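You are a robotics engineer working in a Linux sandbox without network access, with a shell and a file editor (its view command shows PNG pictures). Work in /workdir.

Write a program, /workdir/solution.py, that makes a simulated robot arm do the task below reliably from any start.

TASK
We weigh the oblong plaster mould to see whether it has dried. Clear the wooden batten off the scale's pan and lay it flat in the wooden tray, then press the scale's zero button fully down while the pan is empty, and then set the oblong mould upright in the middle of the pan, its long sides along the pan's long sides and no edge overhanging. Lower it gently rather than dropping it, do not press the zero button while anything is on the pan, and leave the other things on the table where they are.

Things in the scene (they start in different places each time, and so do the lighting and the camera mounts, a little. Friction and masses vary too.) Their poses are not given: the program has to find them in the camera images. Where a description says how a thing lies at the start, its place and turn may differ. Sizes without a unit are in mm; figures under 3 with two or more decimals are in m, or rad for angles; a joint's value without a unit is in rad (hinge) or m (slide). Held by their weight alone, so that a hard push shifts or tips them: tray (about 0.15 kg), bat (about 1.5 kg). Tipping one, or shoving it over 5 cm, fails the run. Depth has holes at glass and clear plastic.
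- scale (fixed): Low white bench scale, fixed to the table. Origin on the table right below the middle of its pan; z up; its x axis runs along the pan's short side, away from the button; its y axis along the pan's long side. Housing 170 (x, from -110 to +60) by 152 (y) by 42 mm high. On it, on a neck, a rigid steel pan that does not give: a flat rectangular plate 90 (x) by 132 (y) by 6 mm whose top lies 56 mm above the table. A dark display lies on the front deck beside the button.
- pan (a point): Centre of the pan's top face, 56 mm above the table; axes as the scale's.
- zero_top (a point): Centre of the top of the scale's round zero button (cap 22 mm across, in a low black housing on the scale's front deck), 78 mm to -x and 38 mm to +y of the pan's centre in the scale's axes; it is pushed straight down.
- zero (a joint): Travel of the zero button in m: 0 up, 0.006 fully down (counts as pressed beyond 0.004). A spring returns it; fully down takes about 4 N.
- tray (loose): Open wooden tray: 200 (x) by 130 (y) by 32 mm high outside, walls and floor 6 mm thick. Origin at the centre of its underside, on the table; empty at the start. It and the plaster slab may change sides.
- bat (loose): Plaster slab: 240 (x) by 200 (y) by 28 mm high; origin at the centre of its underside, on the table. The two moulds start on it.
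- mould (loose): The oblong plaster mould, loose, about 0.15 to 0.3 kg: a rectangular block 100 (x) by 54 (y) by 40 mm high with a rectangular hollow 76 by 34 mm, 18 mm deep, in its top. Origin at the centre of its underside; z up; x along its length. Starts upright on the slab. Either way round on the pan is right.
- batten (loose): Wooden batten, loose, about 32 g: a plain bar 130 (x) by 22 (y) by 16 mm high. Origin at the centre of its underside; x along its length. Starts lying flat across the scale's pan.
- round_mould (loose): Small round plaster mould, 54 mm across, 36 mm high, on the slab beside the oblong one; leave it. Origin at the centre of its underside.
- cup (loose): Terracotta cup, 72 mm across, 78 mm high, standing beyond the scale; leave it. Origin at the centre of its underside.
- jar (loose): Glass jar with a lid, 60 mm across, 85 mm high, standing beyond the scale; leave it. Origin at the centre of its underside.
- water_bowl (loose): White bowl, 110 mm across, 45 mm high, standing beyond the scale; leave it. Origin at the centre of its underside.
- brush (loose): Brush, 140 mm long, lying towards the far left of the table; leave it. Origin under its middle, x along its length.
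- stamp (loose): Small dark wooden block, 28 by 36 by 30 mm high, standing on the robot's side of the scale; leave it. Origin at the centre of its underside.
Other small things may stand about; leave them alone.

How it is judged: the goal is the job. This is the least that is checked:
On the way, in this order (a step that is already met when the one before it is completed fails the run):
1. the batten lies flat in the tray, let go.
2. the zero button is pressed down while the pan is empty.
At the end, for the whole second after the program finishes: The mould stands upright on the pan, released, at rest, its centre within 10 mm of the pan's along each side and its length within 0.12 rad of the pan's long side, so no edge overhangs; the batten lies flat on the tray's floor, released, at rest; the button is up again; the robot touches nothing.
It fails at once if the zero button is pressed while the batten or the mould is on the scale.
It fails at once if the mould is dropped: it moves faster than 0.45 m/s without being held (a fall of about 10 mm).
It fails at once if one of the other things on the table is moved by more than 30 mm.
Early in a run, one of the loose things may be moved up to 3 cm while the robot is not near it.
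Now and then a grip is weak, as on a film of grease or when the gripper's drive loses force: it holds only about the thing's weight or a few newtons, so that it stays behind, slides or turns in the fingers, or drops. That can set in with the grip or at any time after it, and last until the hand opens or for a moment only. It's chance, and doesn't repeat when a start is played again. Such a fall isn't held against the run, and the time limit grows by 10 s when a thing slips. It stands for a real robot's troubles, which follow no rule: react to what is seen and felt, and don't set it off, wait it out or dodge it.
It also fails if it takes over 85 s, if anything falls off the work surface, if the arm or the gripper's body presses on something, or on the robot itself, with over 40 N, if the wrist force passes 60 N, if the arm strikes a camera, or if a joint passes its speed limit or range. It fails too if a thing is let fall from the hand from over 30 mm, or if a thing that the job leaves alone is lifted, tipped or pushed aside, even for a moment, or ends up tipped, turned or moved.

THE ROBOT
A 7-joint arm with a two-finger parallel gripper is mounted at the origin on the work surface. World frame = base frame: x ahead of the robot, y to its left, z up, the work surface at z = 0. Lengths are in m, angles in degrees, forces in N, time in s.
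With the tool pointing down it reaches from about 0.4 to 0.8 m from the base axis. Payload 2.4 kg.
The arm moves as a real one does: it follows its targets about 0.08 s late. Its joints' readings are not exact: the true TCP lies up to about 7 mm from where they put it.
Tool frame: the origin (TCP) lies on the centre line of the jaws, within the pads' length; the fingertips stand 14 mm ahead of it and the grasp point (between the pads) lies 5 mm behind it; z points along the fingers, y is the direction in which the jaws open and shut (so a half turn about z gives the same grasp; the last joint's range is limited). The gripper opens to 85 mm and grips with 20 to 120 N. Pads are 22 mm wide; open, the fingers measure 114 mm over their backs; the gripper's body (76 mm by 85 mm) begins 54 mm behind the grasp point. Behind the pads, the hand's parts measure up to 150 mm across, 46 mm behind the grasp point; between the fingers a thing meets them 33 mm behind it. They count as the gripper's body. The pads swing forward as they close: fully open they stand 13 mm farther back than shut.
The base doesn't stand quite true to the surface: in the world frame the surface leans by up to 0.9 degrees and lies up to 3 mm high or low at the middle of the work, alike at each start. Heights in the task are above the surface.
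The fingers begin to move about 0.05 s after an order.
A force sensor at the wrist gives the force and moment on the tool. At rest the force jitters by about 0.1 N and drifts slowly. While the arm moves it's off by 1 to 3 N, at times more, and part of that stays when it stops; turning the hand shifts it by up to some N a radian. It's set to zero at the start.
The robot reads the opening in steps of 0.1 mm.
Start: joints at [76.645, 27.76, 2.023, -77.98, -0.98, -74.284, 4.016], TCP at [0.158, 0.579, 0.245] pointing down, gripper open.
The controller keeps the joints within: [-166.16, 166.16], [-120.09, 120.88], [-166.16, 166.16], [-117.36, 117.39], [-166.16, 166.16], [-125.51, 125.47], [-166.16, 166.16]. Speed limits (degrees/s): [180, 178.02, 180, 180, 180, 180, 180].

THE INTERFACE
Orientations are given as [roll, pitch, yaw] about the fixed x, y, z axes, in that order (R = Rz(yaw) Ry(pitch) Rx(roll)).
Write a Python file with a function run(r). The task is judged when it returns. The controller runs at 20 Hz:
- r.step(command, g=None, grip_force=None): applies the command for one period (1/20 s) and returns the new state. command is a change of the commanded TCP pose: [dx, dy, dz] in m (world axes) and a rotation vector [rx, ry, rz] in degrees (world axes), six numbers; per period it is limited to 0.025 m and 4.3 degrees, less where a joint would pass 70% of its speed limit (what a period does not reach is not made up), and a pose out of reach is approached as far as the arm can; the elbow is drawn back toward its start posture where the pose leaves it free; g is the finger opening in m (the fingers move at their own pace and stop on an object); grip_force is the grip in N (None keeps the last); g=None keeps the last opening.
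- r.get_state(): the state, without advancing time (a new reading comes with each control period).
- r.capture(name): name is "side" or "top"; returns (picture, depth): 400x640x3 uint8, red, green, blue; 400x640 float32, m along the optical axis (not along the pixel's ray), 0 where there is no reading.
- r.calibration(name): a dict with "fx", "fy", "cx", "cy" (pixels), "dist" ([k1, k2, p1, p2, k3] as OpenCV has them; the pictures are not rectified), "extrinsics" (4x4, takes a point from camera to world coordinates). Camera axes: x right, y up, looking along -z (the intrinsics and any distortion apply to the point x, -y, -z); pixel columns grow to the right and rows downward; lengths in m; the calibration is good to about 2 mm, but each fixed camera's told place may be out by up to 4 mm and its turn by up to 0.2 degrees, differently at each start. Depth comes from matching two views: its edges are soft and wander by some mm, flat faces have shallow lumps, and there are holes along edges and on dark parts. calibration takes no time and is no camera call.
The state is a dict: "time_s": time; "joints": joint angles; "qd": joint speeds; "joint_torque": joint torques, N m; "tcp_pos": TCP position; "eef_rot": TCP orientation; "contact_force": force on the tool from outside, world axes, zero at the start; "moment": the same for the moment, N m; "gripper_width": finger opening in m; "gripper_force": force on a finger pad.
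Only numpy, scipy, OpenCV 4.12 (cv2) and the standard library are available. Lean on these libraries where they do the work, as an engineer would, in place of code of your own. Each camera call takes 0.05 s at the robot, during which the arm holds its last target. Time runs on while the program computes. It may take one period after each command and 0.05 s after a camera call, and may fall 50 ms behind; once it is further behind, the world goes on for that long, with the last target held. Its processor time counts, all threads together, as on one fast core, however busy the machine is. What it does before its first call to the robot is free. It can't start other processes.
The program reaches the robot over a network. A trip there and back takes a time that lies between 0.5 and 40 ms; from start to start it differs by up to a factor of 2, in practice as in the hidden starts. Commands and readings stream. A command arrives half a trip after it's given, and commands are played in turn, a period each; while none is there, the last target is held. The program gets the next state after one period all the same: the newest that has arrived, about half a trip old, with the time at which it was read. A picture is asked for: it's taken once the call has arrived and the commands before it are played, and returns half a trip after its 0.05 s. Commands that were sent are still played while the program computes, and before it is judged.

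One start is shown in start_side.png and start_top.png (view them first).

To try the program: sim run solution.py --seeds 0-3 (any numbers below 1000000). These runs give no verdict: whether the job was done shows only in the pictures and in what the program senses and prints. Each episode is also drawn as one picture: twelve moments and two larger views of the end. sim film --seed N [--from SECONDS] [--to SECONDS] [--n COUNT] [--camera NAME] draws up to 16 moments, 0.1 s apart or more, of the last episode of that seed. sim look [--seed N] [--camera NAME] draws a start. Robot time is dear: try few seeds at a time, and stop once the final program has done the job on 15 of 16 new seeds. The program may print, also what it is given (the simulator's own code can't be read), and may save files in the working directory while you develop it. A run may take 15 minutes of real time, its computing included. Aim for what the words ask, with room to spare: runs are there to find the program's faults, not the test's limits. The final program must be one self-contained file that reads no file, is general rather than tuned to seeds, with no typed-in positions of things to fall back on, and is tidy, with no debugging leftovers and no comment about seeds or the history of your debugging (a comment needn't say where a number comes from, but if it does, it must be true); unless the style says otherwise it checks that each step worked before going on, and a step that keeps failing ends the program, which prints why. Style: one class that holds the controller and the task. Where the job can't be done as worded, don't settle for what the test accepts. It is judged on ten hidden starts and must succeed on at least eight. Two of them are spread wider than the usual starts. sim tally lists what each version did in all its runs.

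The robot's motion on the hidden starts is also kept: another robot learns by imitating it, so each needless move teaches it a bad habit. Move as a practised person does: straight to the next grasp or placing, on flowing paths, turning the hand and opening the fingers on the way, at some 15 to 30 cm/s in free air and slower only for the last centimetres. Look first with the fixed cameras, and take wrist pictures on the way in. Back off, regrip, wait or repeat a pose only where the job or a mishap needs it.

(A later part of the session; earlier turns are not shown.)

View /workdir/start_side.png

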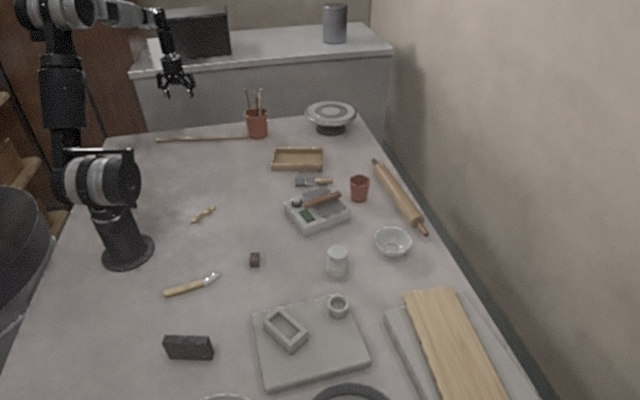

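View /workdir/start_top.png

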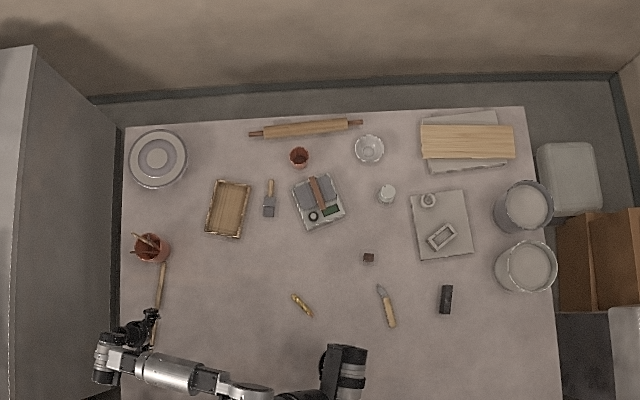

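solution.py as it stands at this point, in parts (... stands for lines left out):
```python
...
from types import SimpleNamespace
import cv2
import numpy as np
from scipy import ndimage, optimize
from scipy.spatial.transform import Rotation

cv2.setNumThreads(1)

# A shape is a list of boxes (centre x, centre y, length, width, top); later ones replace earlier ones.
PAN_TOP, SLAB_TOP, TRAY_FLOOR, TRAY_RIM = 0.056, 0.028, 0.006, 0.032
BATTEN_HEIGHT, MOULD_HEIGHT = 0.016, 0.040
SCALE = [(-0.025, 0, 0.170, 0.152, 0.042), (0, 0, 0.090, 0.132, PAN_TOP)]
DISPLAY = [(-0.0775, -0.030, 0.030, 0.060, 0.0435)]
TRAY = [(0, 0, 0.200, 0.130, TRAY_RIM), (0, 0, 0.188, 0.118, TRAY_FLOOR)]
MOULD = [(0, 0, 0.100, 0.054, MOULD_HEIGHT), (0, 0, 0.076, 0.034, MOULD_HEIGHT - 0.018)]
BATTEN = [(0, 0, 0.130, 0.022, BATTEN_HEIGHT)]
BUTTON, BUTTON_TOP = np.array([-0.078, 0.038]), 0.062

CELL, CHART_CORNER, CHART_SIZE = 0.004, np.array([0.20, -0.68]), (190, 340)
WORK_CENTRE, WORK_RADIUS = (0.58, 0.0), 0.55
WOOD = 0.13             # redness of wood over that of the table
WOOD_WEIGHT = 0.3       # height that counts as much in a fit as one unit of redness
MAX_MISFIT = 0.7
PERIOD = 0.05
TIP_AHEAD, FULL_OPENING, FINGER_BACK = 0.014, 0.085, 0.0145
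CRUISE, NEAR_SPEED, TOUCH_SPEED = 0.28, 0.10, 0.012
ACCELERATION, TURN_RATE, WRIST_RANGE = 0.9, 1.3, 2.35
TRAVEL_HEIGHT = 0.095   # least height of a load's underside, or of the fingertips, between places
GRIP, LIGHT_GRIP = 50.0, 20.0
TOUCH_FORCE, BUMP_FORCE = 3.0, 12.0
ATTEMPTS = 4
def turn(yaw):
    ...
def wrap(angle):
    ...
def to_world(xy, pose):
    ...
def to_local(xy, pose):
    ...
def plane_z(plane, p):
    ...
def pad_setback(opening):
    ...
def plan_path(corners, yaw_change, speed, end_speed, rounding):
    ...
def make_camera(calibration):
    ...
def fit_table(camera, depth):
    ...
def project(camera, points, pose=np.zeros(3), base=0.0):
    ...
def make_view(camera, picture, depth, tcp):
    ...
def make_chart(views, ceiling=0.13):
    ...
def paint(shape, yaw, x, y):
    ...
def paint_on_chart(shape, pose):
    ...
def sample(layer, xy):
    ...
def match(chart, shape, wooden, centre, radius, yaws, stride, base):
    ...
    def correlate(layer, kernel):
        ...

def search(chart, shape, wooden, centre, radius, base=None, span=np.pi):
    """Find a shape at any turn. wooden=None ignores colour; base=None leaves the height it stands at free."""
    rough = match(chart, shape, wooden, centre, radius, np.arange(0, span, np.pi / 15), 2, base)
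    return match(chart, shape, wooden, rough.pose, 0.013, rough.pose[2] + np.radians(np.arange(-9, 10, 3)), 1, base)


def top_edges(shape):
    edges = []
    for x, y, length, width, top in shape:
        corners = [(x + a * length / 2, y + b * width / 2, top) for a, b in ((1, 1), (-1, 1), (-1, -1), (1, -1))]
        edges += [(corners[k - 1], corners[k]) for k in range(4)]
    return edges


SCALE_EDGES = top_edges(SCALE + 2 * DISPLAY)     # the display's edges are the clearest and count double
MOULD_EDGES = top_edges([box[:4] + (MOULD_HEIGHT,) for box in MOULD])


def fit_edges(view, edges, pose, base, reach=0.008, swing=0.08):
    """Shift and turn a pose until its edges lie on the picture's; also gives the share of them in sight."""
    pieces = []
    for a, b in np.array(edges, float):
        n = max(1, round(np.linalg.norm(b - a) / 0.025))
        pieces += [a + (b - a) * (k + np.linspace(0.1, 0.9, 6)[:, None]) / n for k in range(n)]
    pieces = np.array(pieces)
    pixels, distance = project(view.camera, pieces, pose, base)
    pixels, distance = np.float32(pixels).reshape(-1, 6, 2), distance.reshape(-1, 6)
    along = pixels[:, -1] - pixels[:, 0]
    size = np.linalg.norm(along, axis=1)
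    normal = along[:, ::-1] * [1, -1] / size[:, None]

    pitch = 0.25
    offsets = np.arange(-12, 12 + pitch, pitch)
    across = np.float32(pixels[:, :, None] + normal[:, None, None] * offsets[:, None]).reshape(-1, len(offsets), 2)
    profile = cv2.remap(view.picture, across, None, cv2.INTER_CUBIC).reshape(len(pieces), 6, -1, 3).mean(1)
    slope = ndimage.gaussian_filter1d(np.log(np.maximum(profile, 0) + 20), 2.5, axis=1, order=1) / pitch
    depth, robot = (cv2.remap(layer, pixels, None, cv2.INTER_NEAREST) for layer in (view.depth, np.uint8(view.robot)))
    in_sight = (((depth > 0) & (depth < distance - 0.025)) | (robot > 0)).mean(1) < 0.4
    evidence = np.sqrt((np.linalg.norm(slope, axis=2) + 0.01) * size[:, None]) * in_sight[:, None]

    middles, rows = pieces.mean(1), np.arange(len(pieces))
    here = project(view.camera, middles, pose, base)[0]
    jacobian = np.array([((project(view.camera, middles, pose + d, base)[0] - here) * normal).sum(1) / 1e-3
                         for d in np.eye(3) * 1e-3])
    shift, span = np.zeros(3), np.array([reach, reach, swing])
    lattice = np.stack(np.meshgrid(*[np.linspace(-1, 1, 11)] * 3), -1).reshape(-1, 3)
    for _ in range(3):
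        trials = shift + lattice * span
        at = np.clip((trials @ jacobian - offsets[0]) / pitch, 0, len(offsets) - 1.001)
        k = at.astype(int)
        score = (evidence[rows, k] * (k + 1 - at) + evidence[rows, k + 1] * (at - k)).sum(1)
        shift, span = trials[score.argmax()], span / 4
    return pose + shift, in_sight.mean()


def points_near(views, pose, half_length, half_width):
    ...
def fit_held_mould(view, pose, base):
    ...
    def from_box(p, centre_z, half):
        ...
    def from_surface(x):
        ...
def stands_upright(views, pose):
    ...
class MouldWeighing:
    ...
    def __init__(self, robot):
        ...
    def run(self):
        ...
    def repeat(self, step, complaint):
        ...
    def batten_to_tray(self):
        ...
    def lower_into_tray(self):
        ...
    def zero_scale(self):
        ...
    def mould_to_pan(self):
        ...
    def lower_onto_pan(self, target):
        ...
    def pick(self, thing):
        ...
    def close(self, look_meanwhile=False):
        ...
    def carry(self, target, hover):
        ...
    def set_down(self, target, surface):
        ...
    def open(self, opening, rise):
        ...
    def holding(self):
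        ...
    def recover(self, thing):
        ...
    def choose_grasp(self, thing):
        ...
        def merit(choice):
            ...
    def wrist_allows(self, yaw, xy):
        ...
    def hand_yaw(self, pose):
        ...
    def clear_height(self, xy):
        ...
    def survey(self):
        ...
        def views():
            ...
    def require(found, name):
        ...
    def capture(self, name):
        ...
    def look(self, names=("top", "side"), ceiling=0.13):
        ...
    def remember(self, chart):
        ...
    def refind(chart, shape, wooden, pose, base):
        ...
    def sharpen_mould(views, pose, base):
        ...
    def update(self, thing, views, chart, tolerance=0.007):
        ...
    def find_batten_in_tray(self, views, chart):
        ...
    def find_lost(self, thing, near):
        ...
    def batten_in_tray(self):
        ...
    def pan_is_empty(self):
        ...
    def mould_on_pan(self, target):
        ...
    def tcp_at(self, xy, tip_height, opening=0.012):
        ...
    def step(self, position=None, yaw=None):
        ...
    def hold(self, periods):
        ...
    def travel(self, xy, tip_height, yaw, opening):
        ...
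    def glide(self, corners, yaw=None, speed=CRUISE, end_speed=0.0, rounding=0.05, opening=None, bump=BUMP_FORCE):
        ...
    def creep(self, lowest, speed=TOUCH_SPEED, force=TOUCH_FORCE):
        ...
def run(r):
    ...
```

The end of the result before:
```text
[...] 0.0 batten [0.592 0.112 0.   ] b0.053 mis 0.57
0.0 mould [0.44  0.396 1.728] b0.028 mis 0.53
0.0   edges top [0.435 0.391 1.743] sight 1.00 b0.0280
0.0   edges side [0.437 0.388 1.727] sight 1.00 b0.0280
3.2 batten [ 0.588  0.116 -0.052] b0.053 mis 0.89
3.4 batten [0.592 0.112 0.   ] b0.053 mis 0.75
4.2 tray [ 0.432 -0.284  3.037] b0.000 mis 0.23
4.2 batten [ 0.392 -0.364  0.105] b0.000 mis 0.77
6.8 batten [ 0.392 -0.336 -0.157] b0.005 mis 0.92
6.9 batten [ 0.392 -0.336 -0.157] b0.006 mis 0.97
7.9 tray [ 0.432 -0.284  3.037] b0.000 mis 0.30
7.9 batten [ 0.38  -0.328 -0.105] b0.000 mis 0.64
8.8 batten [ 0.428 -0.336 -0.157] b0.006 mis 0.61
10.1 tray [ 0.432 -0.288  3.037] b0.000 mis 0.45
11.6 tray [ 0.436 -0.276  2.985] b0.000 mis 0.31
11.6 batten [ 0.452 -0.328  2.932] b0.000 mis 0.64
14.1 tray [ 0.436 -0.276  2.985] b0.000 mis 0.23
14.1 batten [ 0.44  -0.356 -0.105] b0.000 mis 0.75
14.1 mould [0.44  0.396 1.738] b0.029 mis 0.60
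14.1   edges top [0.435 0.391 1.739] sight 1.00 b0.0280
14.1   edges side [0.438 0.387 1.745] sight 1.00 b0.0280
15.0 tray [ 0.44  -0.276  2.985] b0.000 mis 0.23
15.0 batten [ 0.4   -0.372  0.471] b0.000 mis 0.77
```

```bash
cd /workdir; cat > off.py <<'E'
import pickle,glob,numpy as np,cv2
import solution as S
from solution import *
np.set_printoptions(suppress=True, precision=4, linewidth=200)
class Fake:
    def __init__(s,cals,shots,state): s.cals=cals; s.shots=shots; s.state=state
    def get_state(s): return s.state
    def calibration(s,n): return s.cals[n]
    def capture(s,n): return s.shots[n]
def load_c(i,k=0):
    d=pickle.load(open(f'd/c{i}.pkl','rb'))
    T=MouldWeighing(Fake({n:d[n+'_cal'] for n in('top','side')},{n:d[n][k] for n in('top','side')},d['s'])); T.survey(); return T
def load_p(f):
    d=pickle.load(open(f,'rb')); sh=d['shots']
    T=MouldWeighing(Fake(d['cals'],sh['start'],sh['start']['s'])); T.survey()
    def at(k): T.robot.shots=sh[k]; T.robot.state=T.state=sh[k]['s']; T.position=sh[k]['s']['tcp_pos']
    return T,at
def draw(v,edges,pose,base,R=32):
    c=project(v.camera,[[0,0,0.03]],pose,base)[0][0].round().astype(int)
    im=cv2.getRectSubPix(v.picture,(2*R+1,2*R+1),tuple(map(float,c))); f=390/(2*R+1)
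    im=cv2.resize(im,(390,390),interpolation=cv2.INTER_CUBIC).clip(0,255).astype(np.uint8)[...,::-1].copy()
    for e in edges:
        e=np.array(e); p=project(v.camera,e[0]+np.linspace(0,1,8)[:,None]*(e[1]-e[0]),pose,base)[0]
        for q in (p-c+R+.5)*f-.5: cv2.circle(im,tuple(q.round().astype(int)),1,(0,255,0),-1)
    return im
def show(c,xy,R=40):
    i,j=((np.array(xy[:2])-CHART_CORNER)/CELL).astype(int)
    cm=lambda a:(cv2.applyColorMap(np.clip(a*255,0,255).astype(np.uint8),cv2.COLORMAP_TURBO)*c.seen[...,None]).astype(np.uint8)
    return np.hstack([cv2.resize(cv2.getRectSubPix(cm(a),(2*R,2*R),(float(j),float(i)))[::-1,::-1],(240,240),interpolation=0) for a in((c.height+.01)/.1,(c.wood+.05)/.3)])
E
cat > t5.py <<'E'
from off import *
rows=[]
for i in range(8):
    for k in range(2):
        T=load_c(i,k); V,c=T.look()
        a,b=[fit_edges(v,MOULD_EDGES,T.mould.pose,SLAB_TOP,.012)[0] for v in V]
        print(i,T.scale,'mould side-top',(b-a)*1e3, T.cameras['side'].gain,T.cameras['top'].gain)
    if i in(0,4,5,7): rows.append(np.hstack([draw(v,SCALE_EDGES,T.scale,0,42) for v in V]+[draw(v,MOULD_EDGES,p,SLAB_TOP,26) for v,p in zip(V,(a,b))]))
cv2.imwrite('pics/a.png',np.vstack(rows))
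rows=[]
for f in sorted(glob.glob('d/p*.pkl')):
    T,at=load_p(f); r=[]
    for k,xy,n in (('start',T.scale,2),('overB',T.scale,1),('overB',T.scale,2),('overZ',T.tray,2),('overZ',T.tray,1),('overZ',T.mould.pose,2),('overM',T.mould.pose,1),('up',T.scale,2)):
        at(k); r.append(show(T.look(('top','side')[-n:])[1],xy))
    rows+=[np.hstack(r[:4]),np.hstack(r[4:])]
cv2.imwrite('pics/b.png',np.vstack(rows))
E
python3 t5.py
```

View /workdir/pics/a.png

View /workdir/pics/b.png

```text
0 [ 0.666  -0.1237  5.9404] mould side-top [-7.5  -7.35  4.  ] 0.9988683862088031 1.0029013478013842
0 [ 0.666  -0.1241  5.9354] mould side-top [-7.8  -7.05  6.  ] 0.9989687647790014 1.0026430954293775
1 [0.6474 0.0613 5.9915] mould side-top [ 2.55  0.3  22.  ] 0.9989861445128374 1.0026716091708907
1 [0.6473 0.0613 5.9903] mould side-top [ 2.55  0.6  17.  ] 0.9988379342764706 1.0030638644827092
2 [ 0.626  -0.0769  0.052 ] mould side-top [0.15 0.75 0.  ] 0.9997279350757671 1.0006852564954853
2 [ 0.6261 -0.0769  0.052 ] mould side-top [ 0.   0.9 -1. ] 0.9997690588656237 1.0005816138641708
3 [0.608  0.1055 0.3018] mould side-top [-1.2  5.4 -2. ] 1.0013993826943208 0.9964177847717456
3 [0.6081 0.1054 0.3018] mould side-top [ -1.05   5.7  -11.  ] 1.0014651693501493 0.9962498475650814
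Traceback (most recent call last):
  File "/workdir/t5.py", line 5, in <module>
    T=load_c(i,k); V,c=T.look()
  File "/workdir/off.py", line 12, in load_c
    T=MouldWeighing(Fake({n:d[n+'_cal'] for n in('top','side')},{n:d[n][k] for n in('top','side')},d['s'])); T.survey(); return T
                                                                                                             ~~~~~~~~^^
  File "/workdir/solution.py", line 626, in survey
    self.batten.pose = self.require(search(self.scene, BATTEN, True, self.scale, 0.07), "batten").pose
                       ~~~~~~~~~~~~^^^^^^^^^^^^^^^^^^^^^^^^^^^^^^^^^^^^^^^^^^^^^^^^^^^^^^^^^^^^^^
  File "/workdir/solution.py", line 634, in require
    raise RuntimeError(f"the {name} cannot be seen")
RuntimeError: the batten cannot be seen
```

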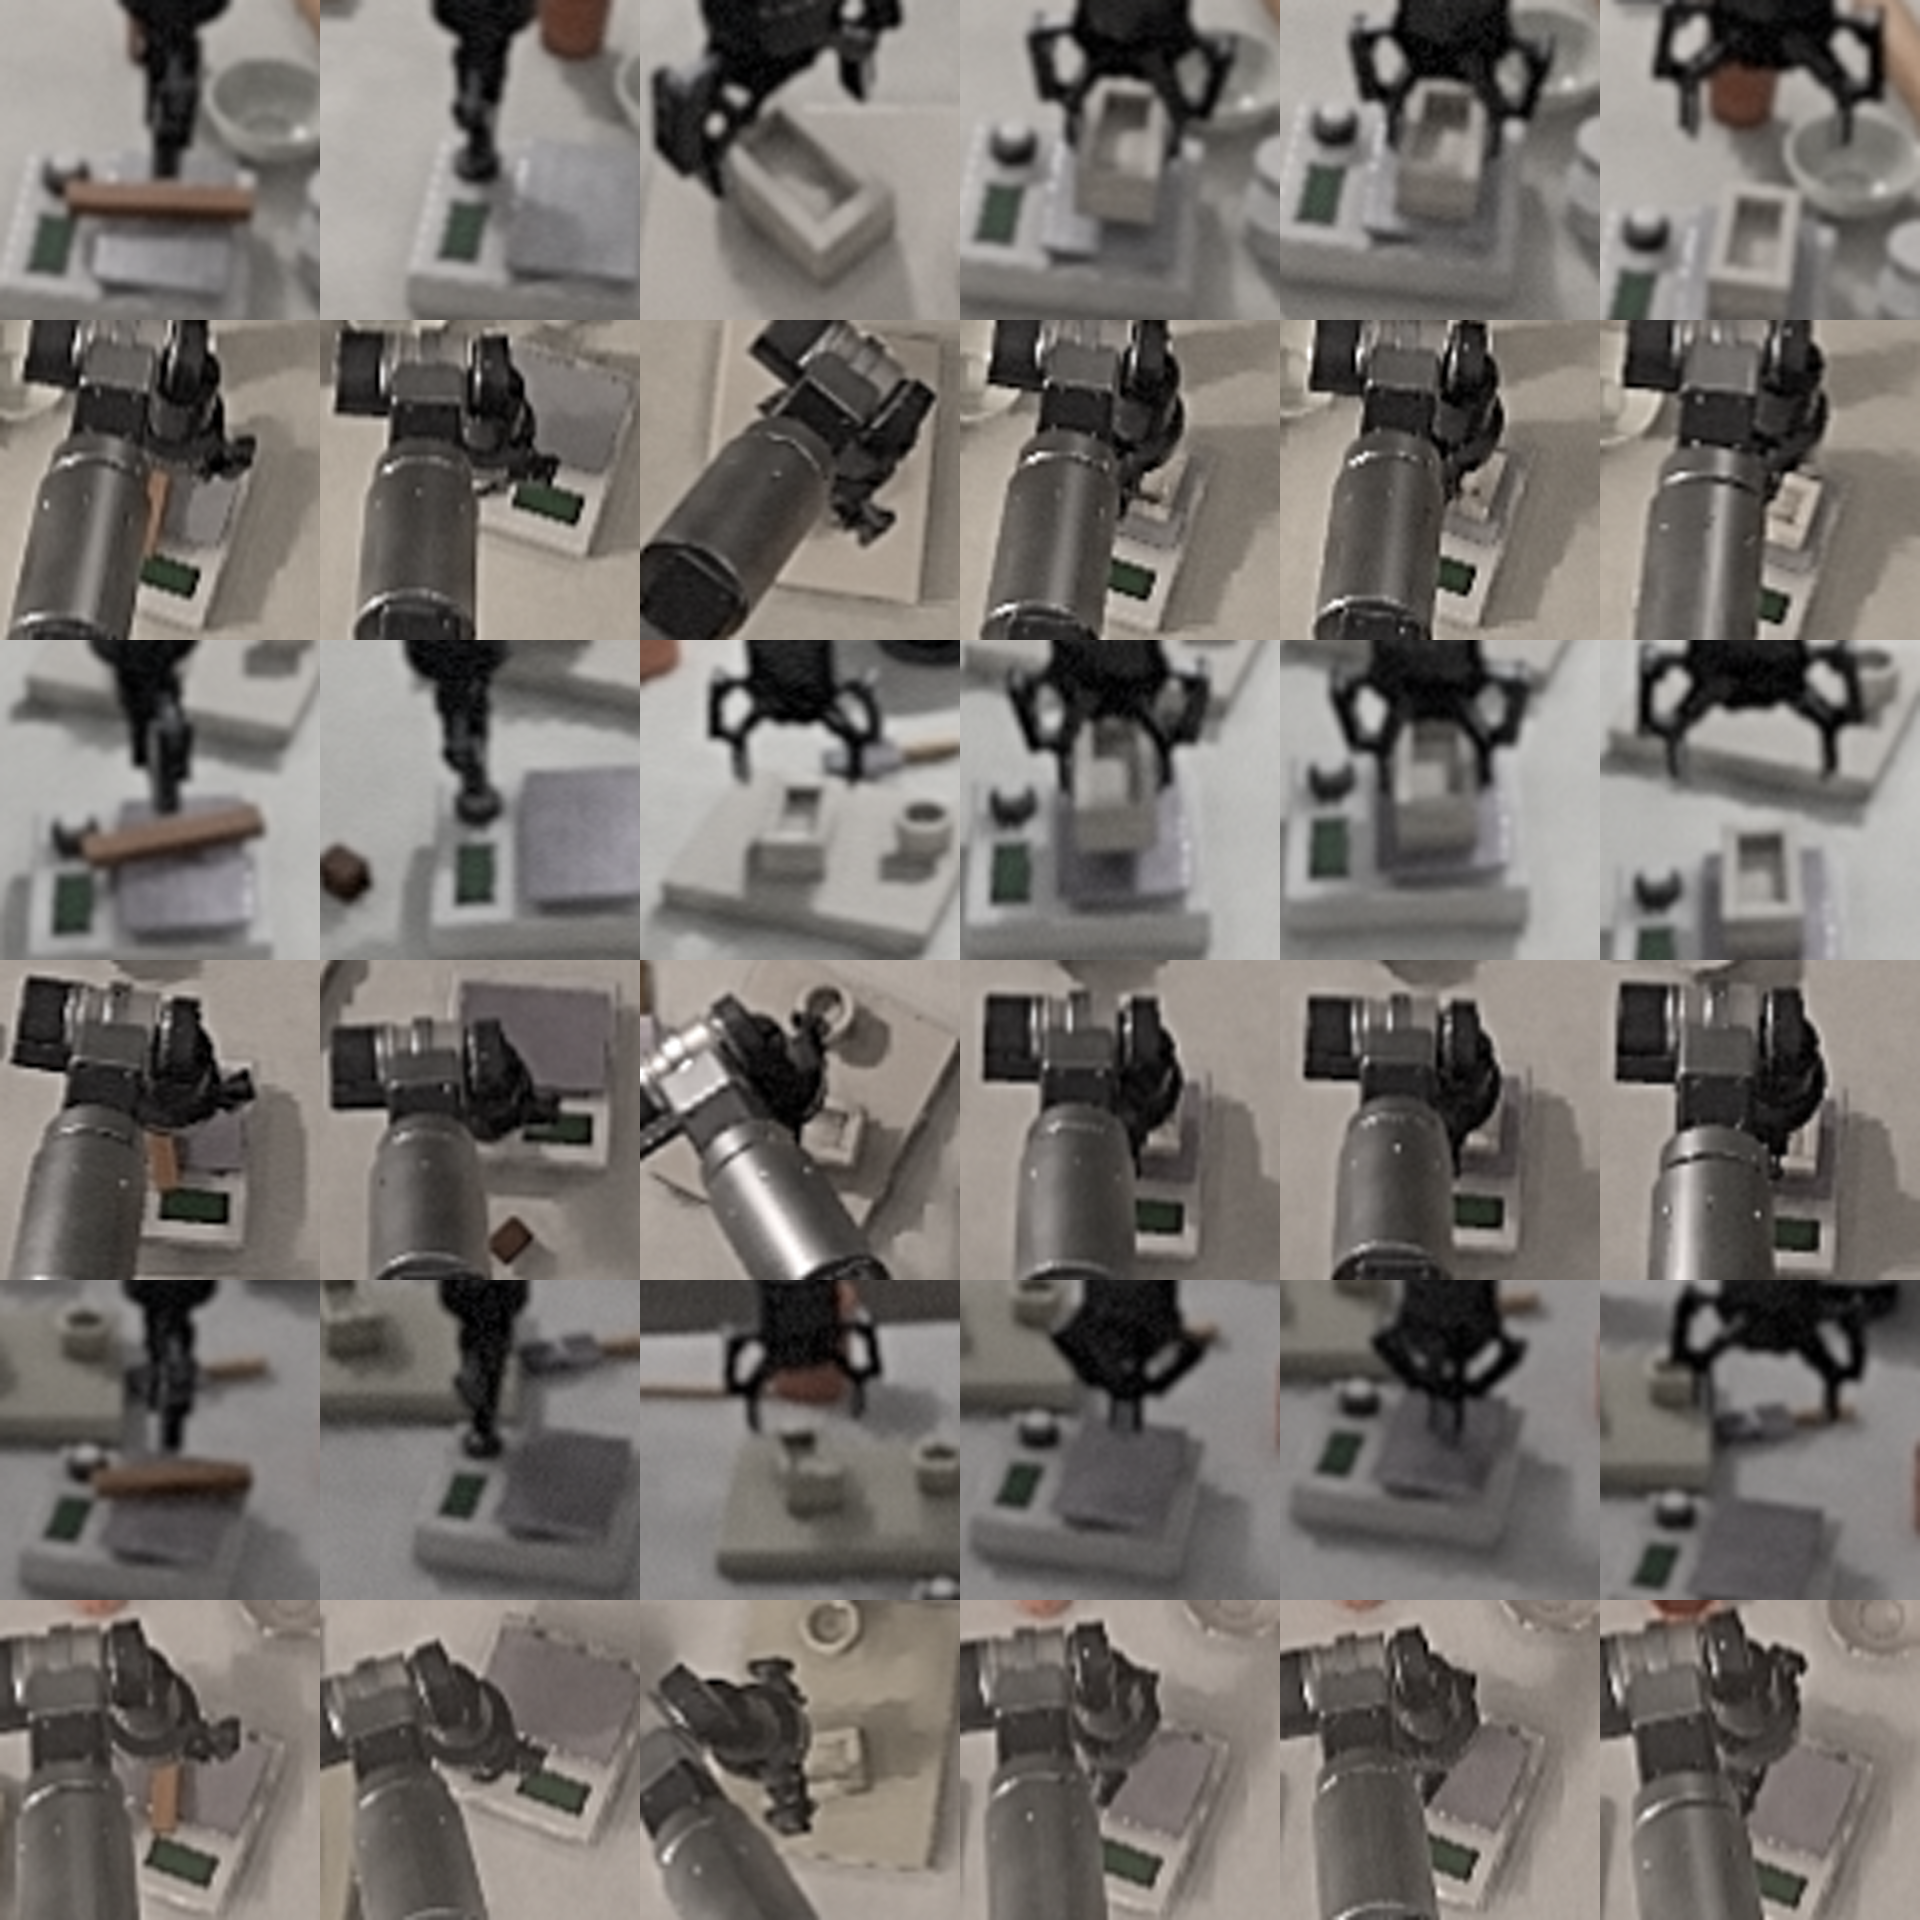

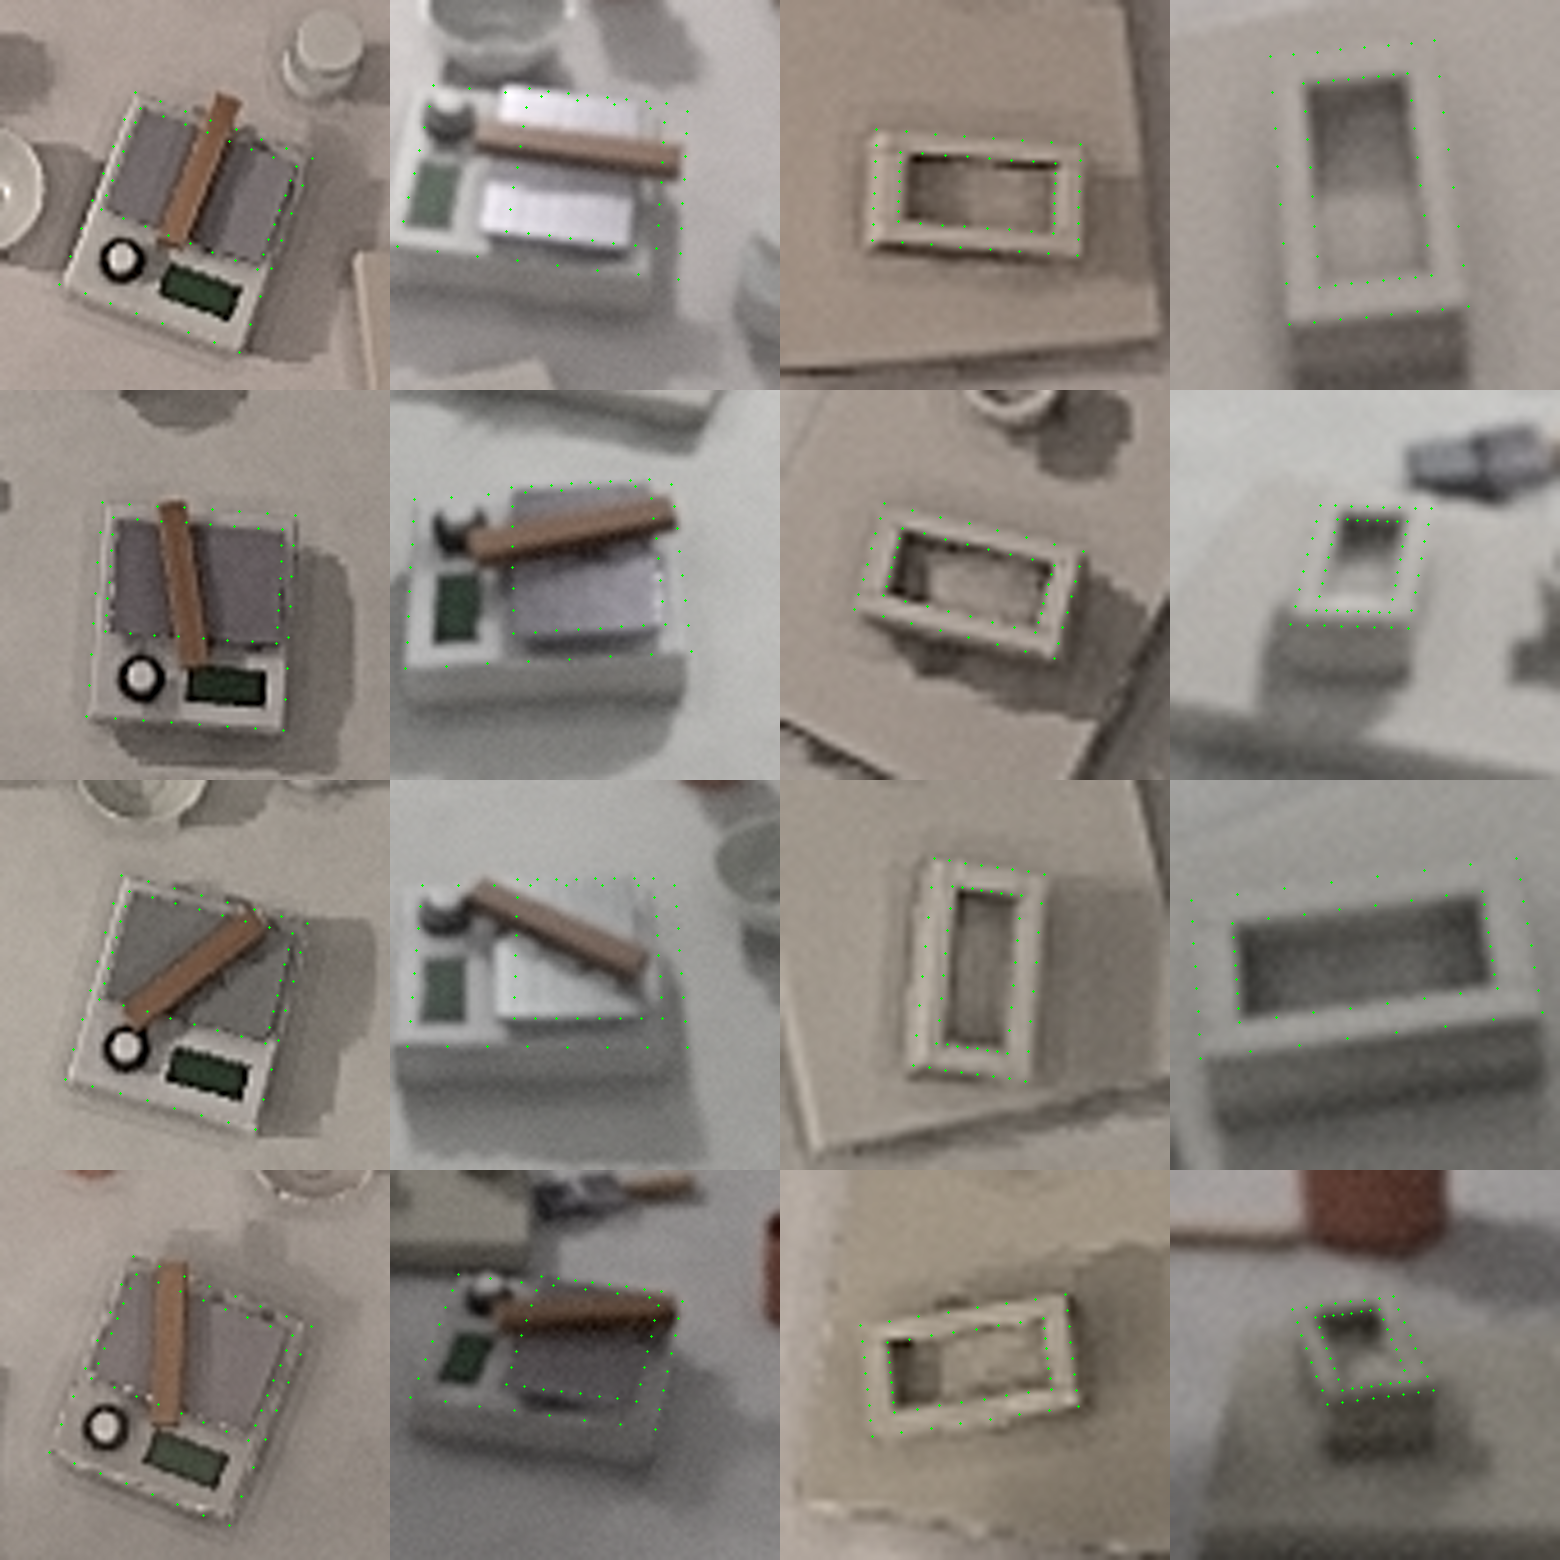

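```bash
cd /workdir; python3 - <<'E'
s=open('solution.py').read()
s=s.replace('''def top_edges(shape):
    edges = []
    for x, y, length, width, top in shape:
        corners = [(x + a * length / 2, y + b * width / 2, top) for a, b in ((1, 1), (-1, 1), (-1, -1), (1, -1))]
        edges += [(corners[k - 1], corners[k]) for k in range(4)]
    return edges


SCALE_EDGES = top_edges(SCALE + 2 * DISPLAY)     # the display's edges are the clearest and count double
MOULD_EDGES = top_edges([box[:4] + (MOULD_HEIGHT,) for box in MOULD])
''','''def top_edges(box, brighter):
    """The four top edges of a box, each with the side that is mostly brighter: 1 outside, -1 inside, 0 either."""
    x, y, length, width, top = box
    corners = np.array([(x + a * length / 2, y + b * width / 2, top) for a, b in ((1, 1), (-1, 1), (-1, -1), (1, -1))])
    return [(corners[k - 1], corners[k], brighter) for k in range(4)]


# The display's edges are the clearest on the scale and count double.
SCALE_EDGES = top_edges(SCALE[0], -1) + top_edges(SCALE[1], 0) + 2 * top_edges(DISPLAY, 1)
MOULD_EDGES = top_edges(MOULD[0], -1) + top_edges(MOULD[1][:4] + (MOULD_HEIGHT,), 1)
''').replace("DISPLAY = [(-0.0775, -0.030, 0.030, 0.060, 0.0435)]","DISPLAY = (-0.0775, -0.030, 0.030, 0.060, 0.0435)")
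s=s.replace('''    pieces = []
    for a, b in np.array(edges, float):
''','''    pieces, sides = [], []
    for a, b, brighter in edges:
''').replace('''for k in range(n)]
    pieces = np.array(pieces)''','''for k in range(n)]
        sides += [brighter] * n
    pieces = np.array(pieces)''')
s=s.replace("normal = along[:, ::-1] * [1, -1] / size[:, None]","normal = along[:, ::-1] * [-1, 1] / size[:, None]")
s=s.replace('''    evidence = np.sqrt((np.linalg.norm(slope, axis=2) + 0.01) * size[:, None]) * in_sight[:, None]
''','''    contrast = np.linalg.norm(slope, axis=2) * np.where(slope.sum(2) * np.array(sides)[:, None] < 0, 0.1, 1.0)
    evidence = np.sqrt((contrast + 0.01) * size[:, None]) * in_sight[:, None]
''')
open('solution.py','w').write(s)
s=open('off.py').read()
s=s.replace("np.array(e);","np.array(e[:2]);").replace("np.set_print","S.MAX_MISFIT=9\nnp.set_print")
open('off.py','w').write(s)
E
rm pics/[ab].png; python3 t5.py
```

View /workdir/pics/a.png

View /workdir/pics/b.png

```text
0 [ 0.6658 -0.1255  5.9281] mould side-top [ 1.35  1.35 -4.  ] 0.9988683862088031 1.0029013478013842
0 [ 0.6658 -0.1255  5.9278] mould side-top [ 0.75  0.6  -5.  ] 0.9989687647790014 1.0026430954293775
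1 [0.6476 0.0608 5.9829] mould side-top [ 1.8   1.65 14.  ] 0.9989861445128374 1.0026716091708907
1 [0.6474 0.0608 5.9834] mould side-top [1.8  1.95 5.  ] 0.9988379342764706 1.0030638644827092
2 [ 0.626  -0.0771  0.052 ] mould side-top [0.15 0.75 0.  ] 0.9997279350757671 1.0006852564954853
2 [ 0.6261 -0.0773  0.05  ] mould side-top [ 0.   0.9 -1. ] 0.9997690588656237 1.0005816138641708
3 [0.6094 0.1043 0.2875] mould side-top [ -2.55   6.3  -11.  ] 1.0013993826943208 0.9964177847717456
3 [0.6093 0.1046 0.2905] mould side-top [-3.3   5.55 -5.  ] 1.0014651693501493 0.9962498475650814
4 [ 0.6515 -0.1091  5.983 ] mould side-top [ 0.   -3.15  1.  ] 1.0017280061672436 0.9955124029796409
4 [ 0.6515 -0.1091  5.9829] mould side-top [ 0.   -3.15  1.  ] 1.0018364019710586 0.9952330533585174
5 [ 0.5209 -0.0794  6.1208] mould side-top [0.15 3.9  0.  ] 1.0012856097801783 0.9966802339093538
5 [ 0.5209 -0.0795  6.1176] mould side-top [0.3  3.75 3.  ] 1.0013096733923952 0.9966181832146543
6 [ 0.5976 -0.0755  6.0758] mould side-top [0.   2.55 9.  ] 1.0004157901104136 0.9989189083515254
6 [ 0.5976 -0.0752  6.0792] mould side-top [ 0.15  1.95 19.  ] 1.0003272872405764 0.999148705359828
7 [0.6037 0.0979 5.9163] mould side-top [ 1.05  0.15 -3.  ] 0.9999566941002321 1.000111407627805
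7 [0.6039 0.0979 5.9161] mould side-top [  0.75   0.15 -11.  ] 0.9999561497417092 1.000112794024585
```

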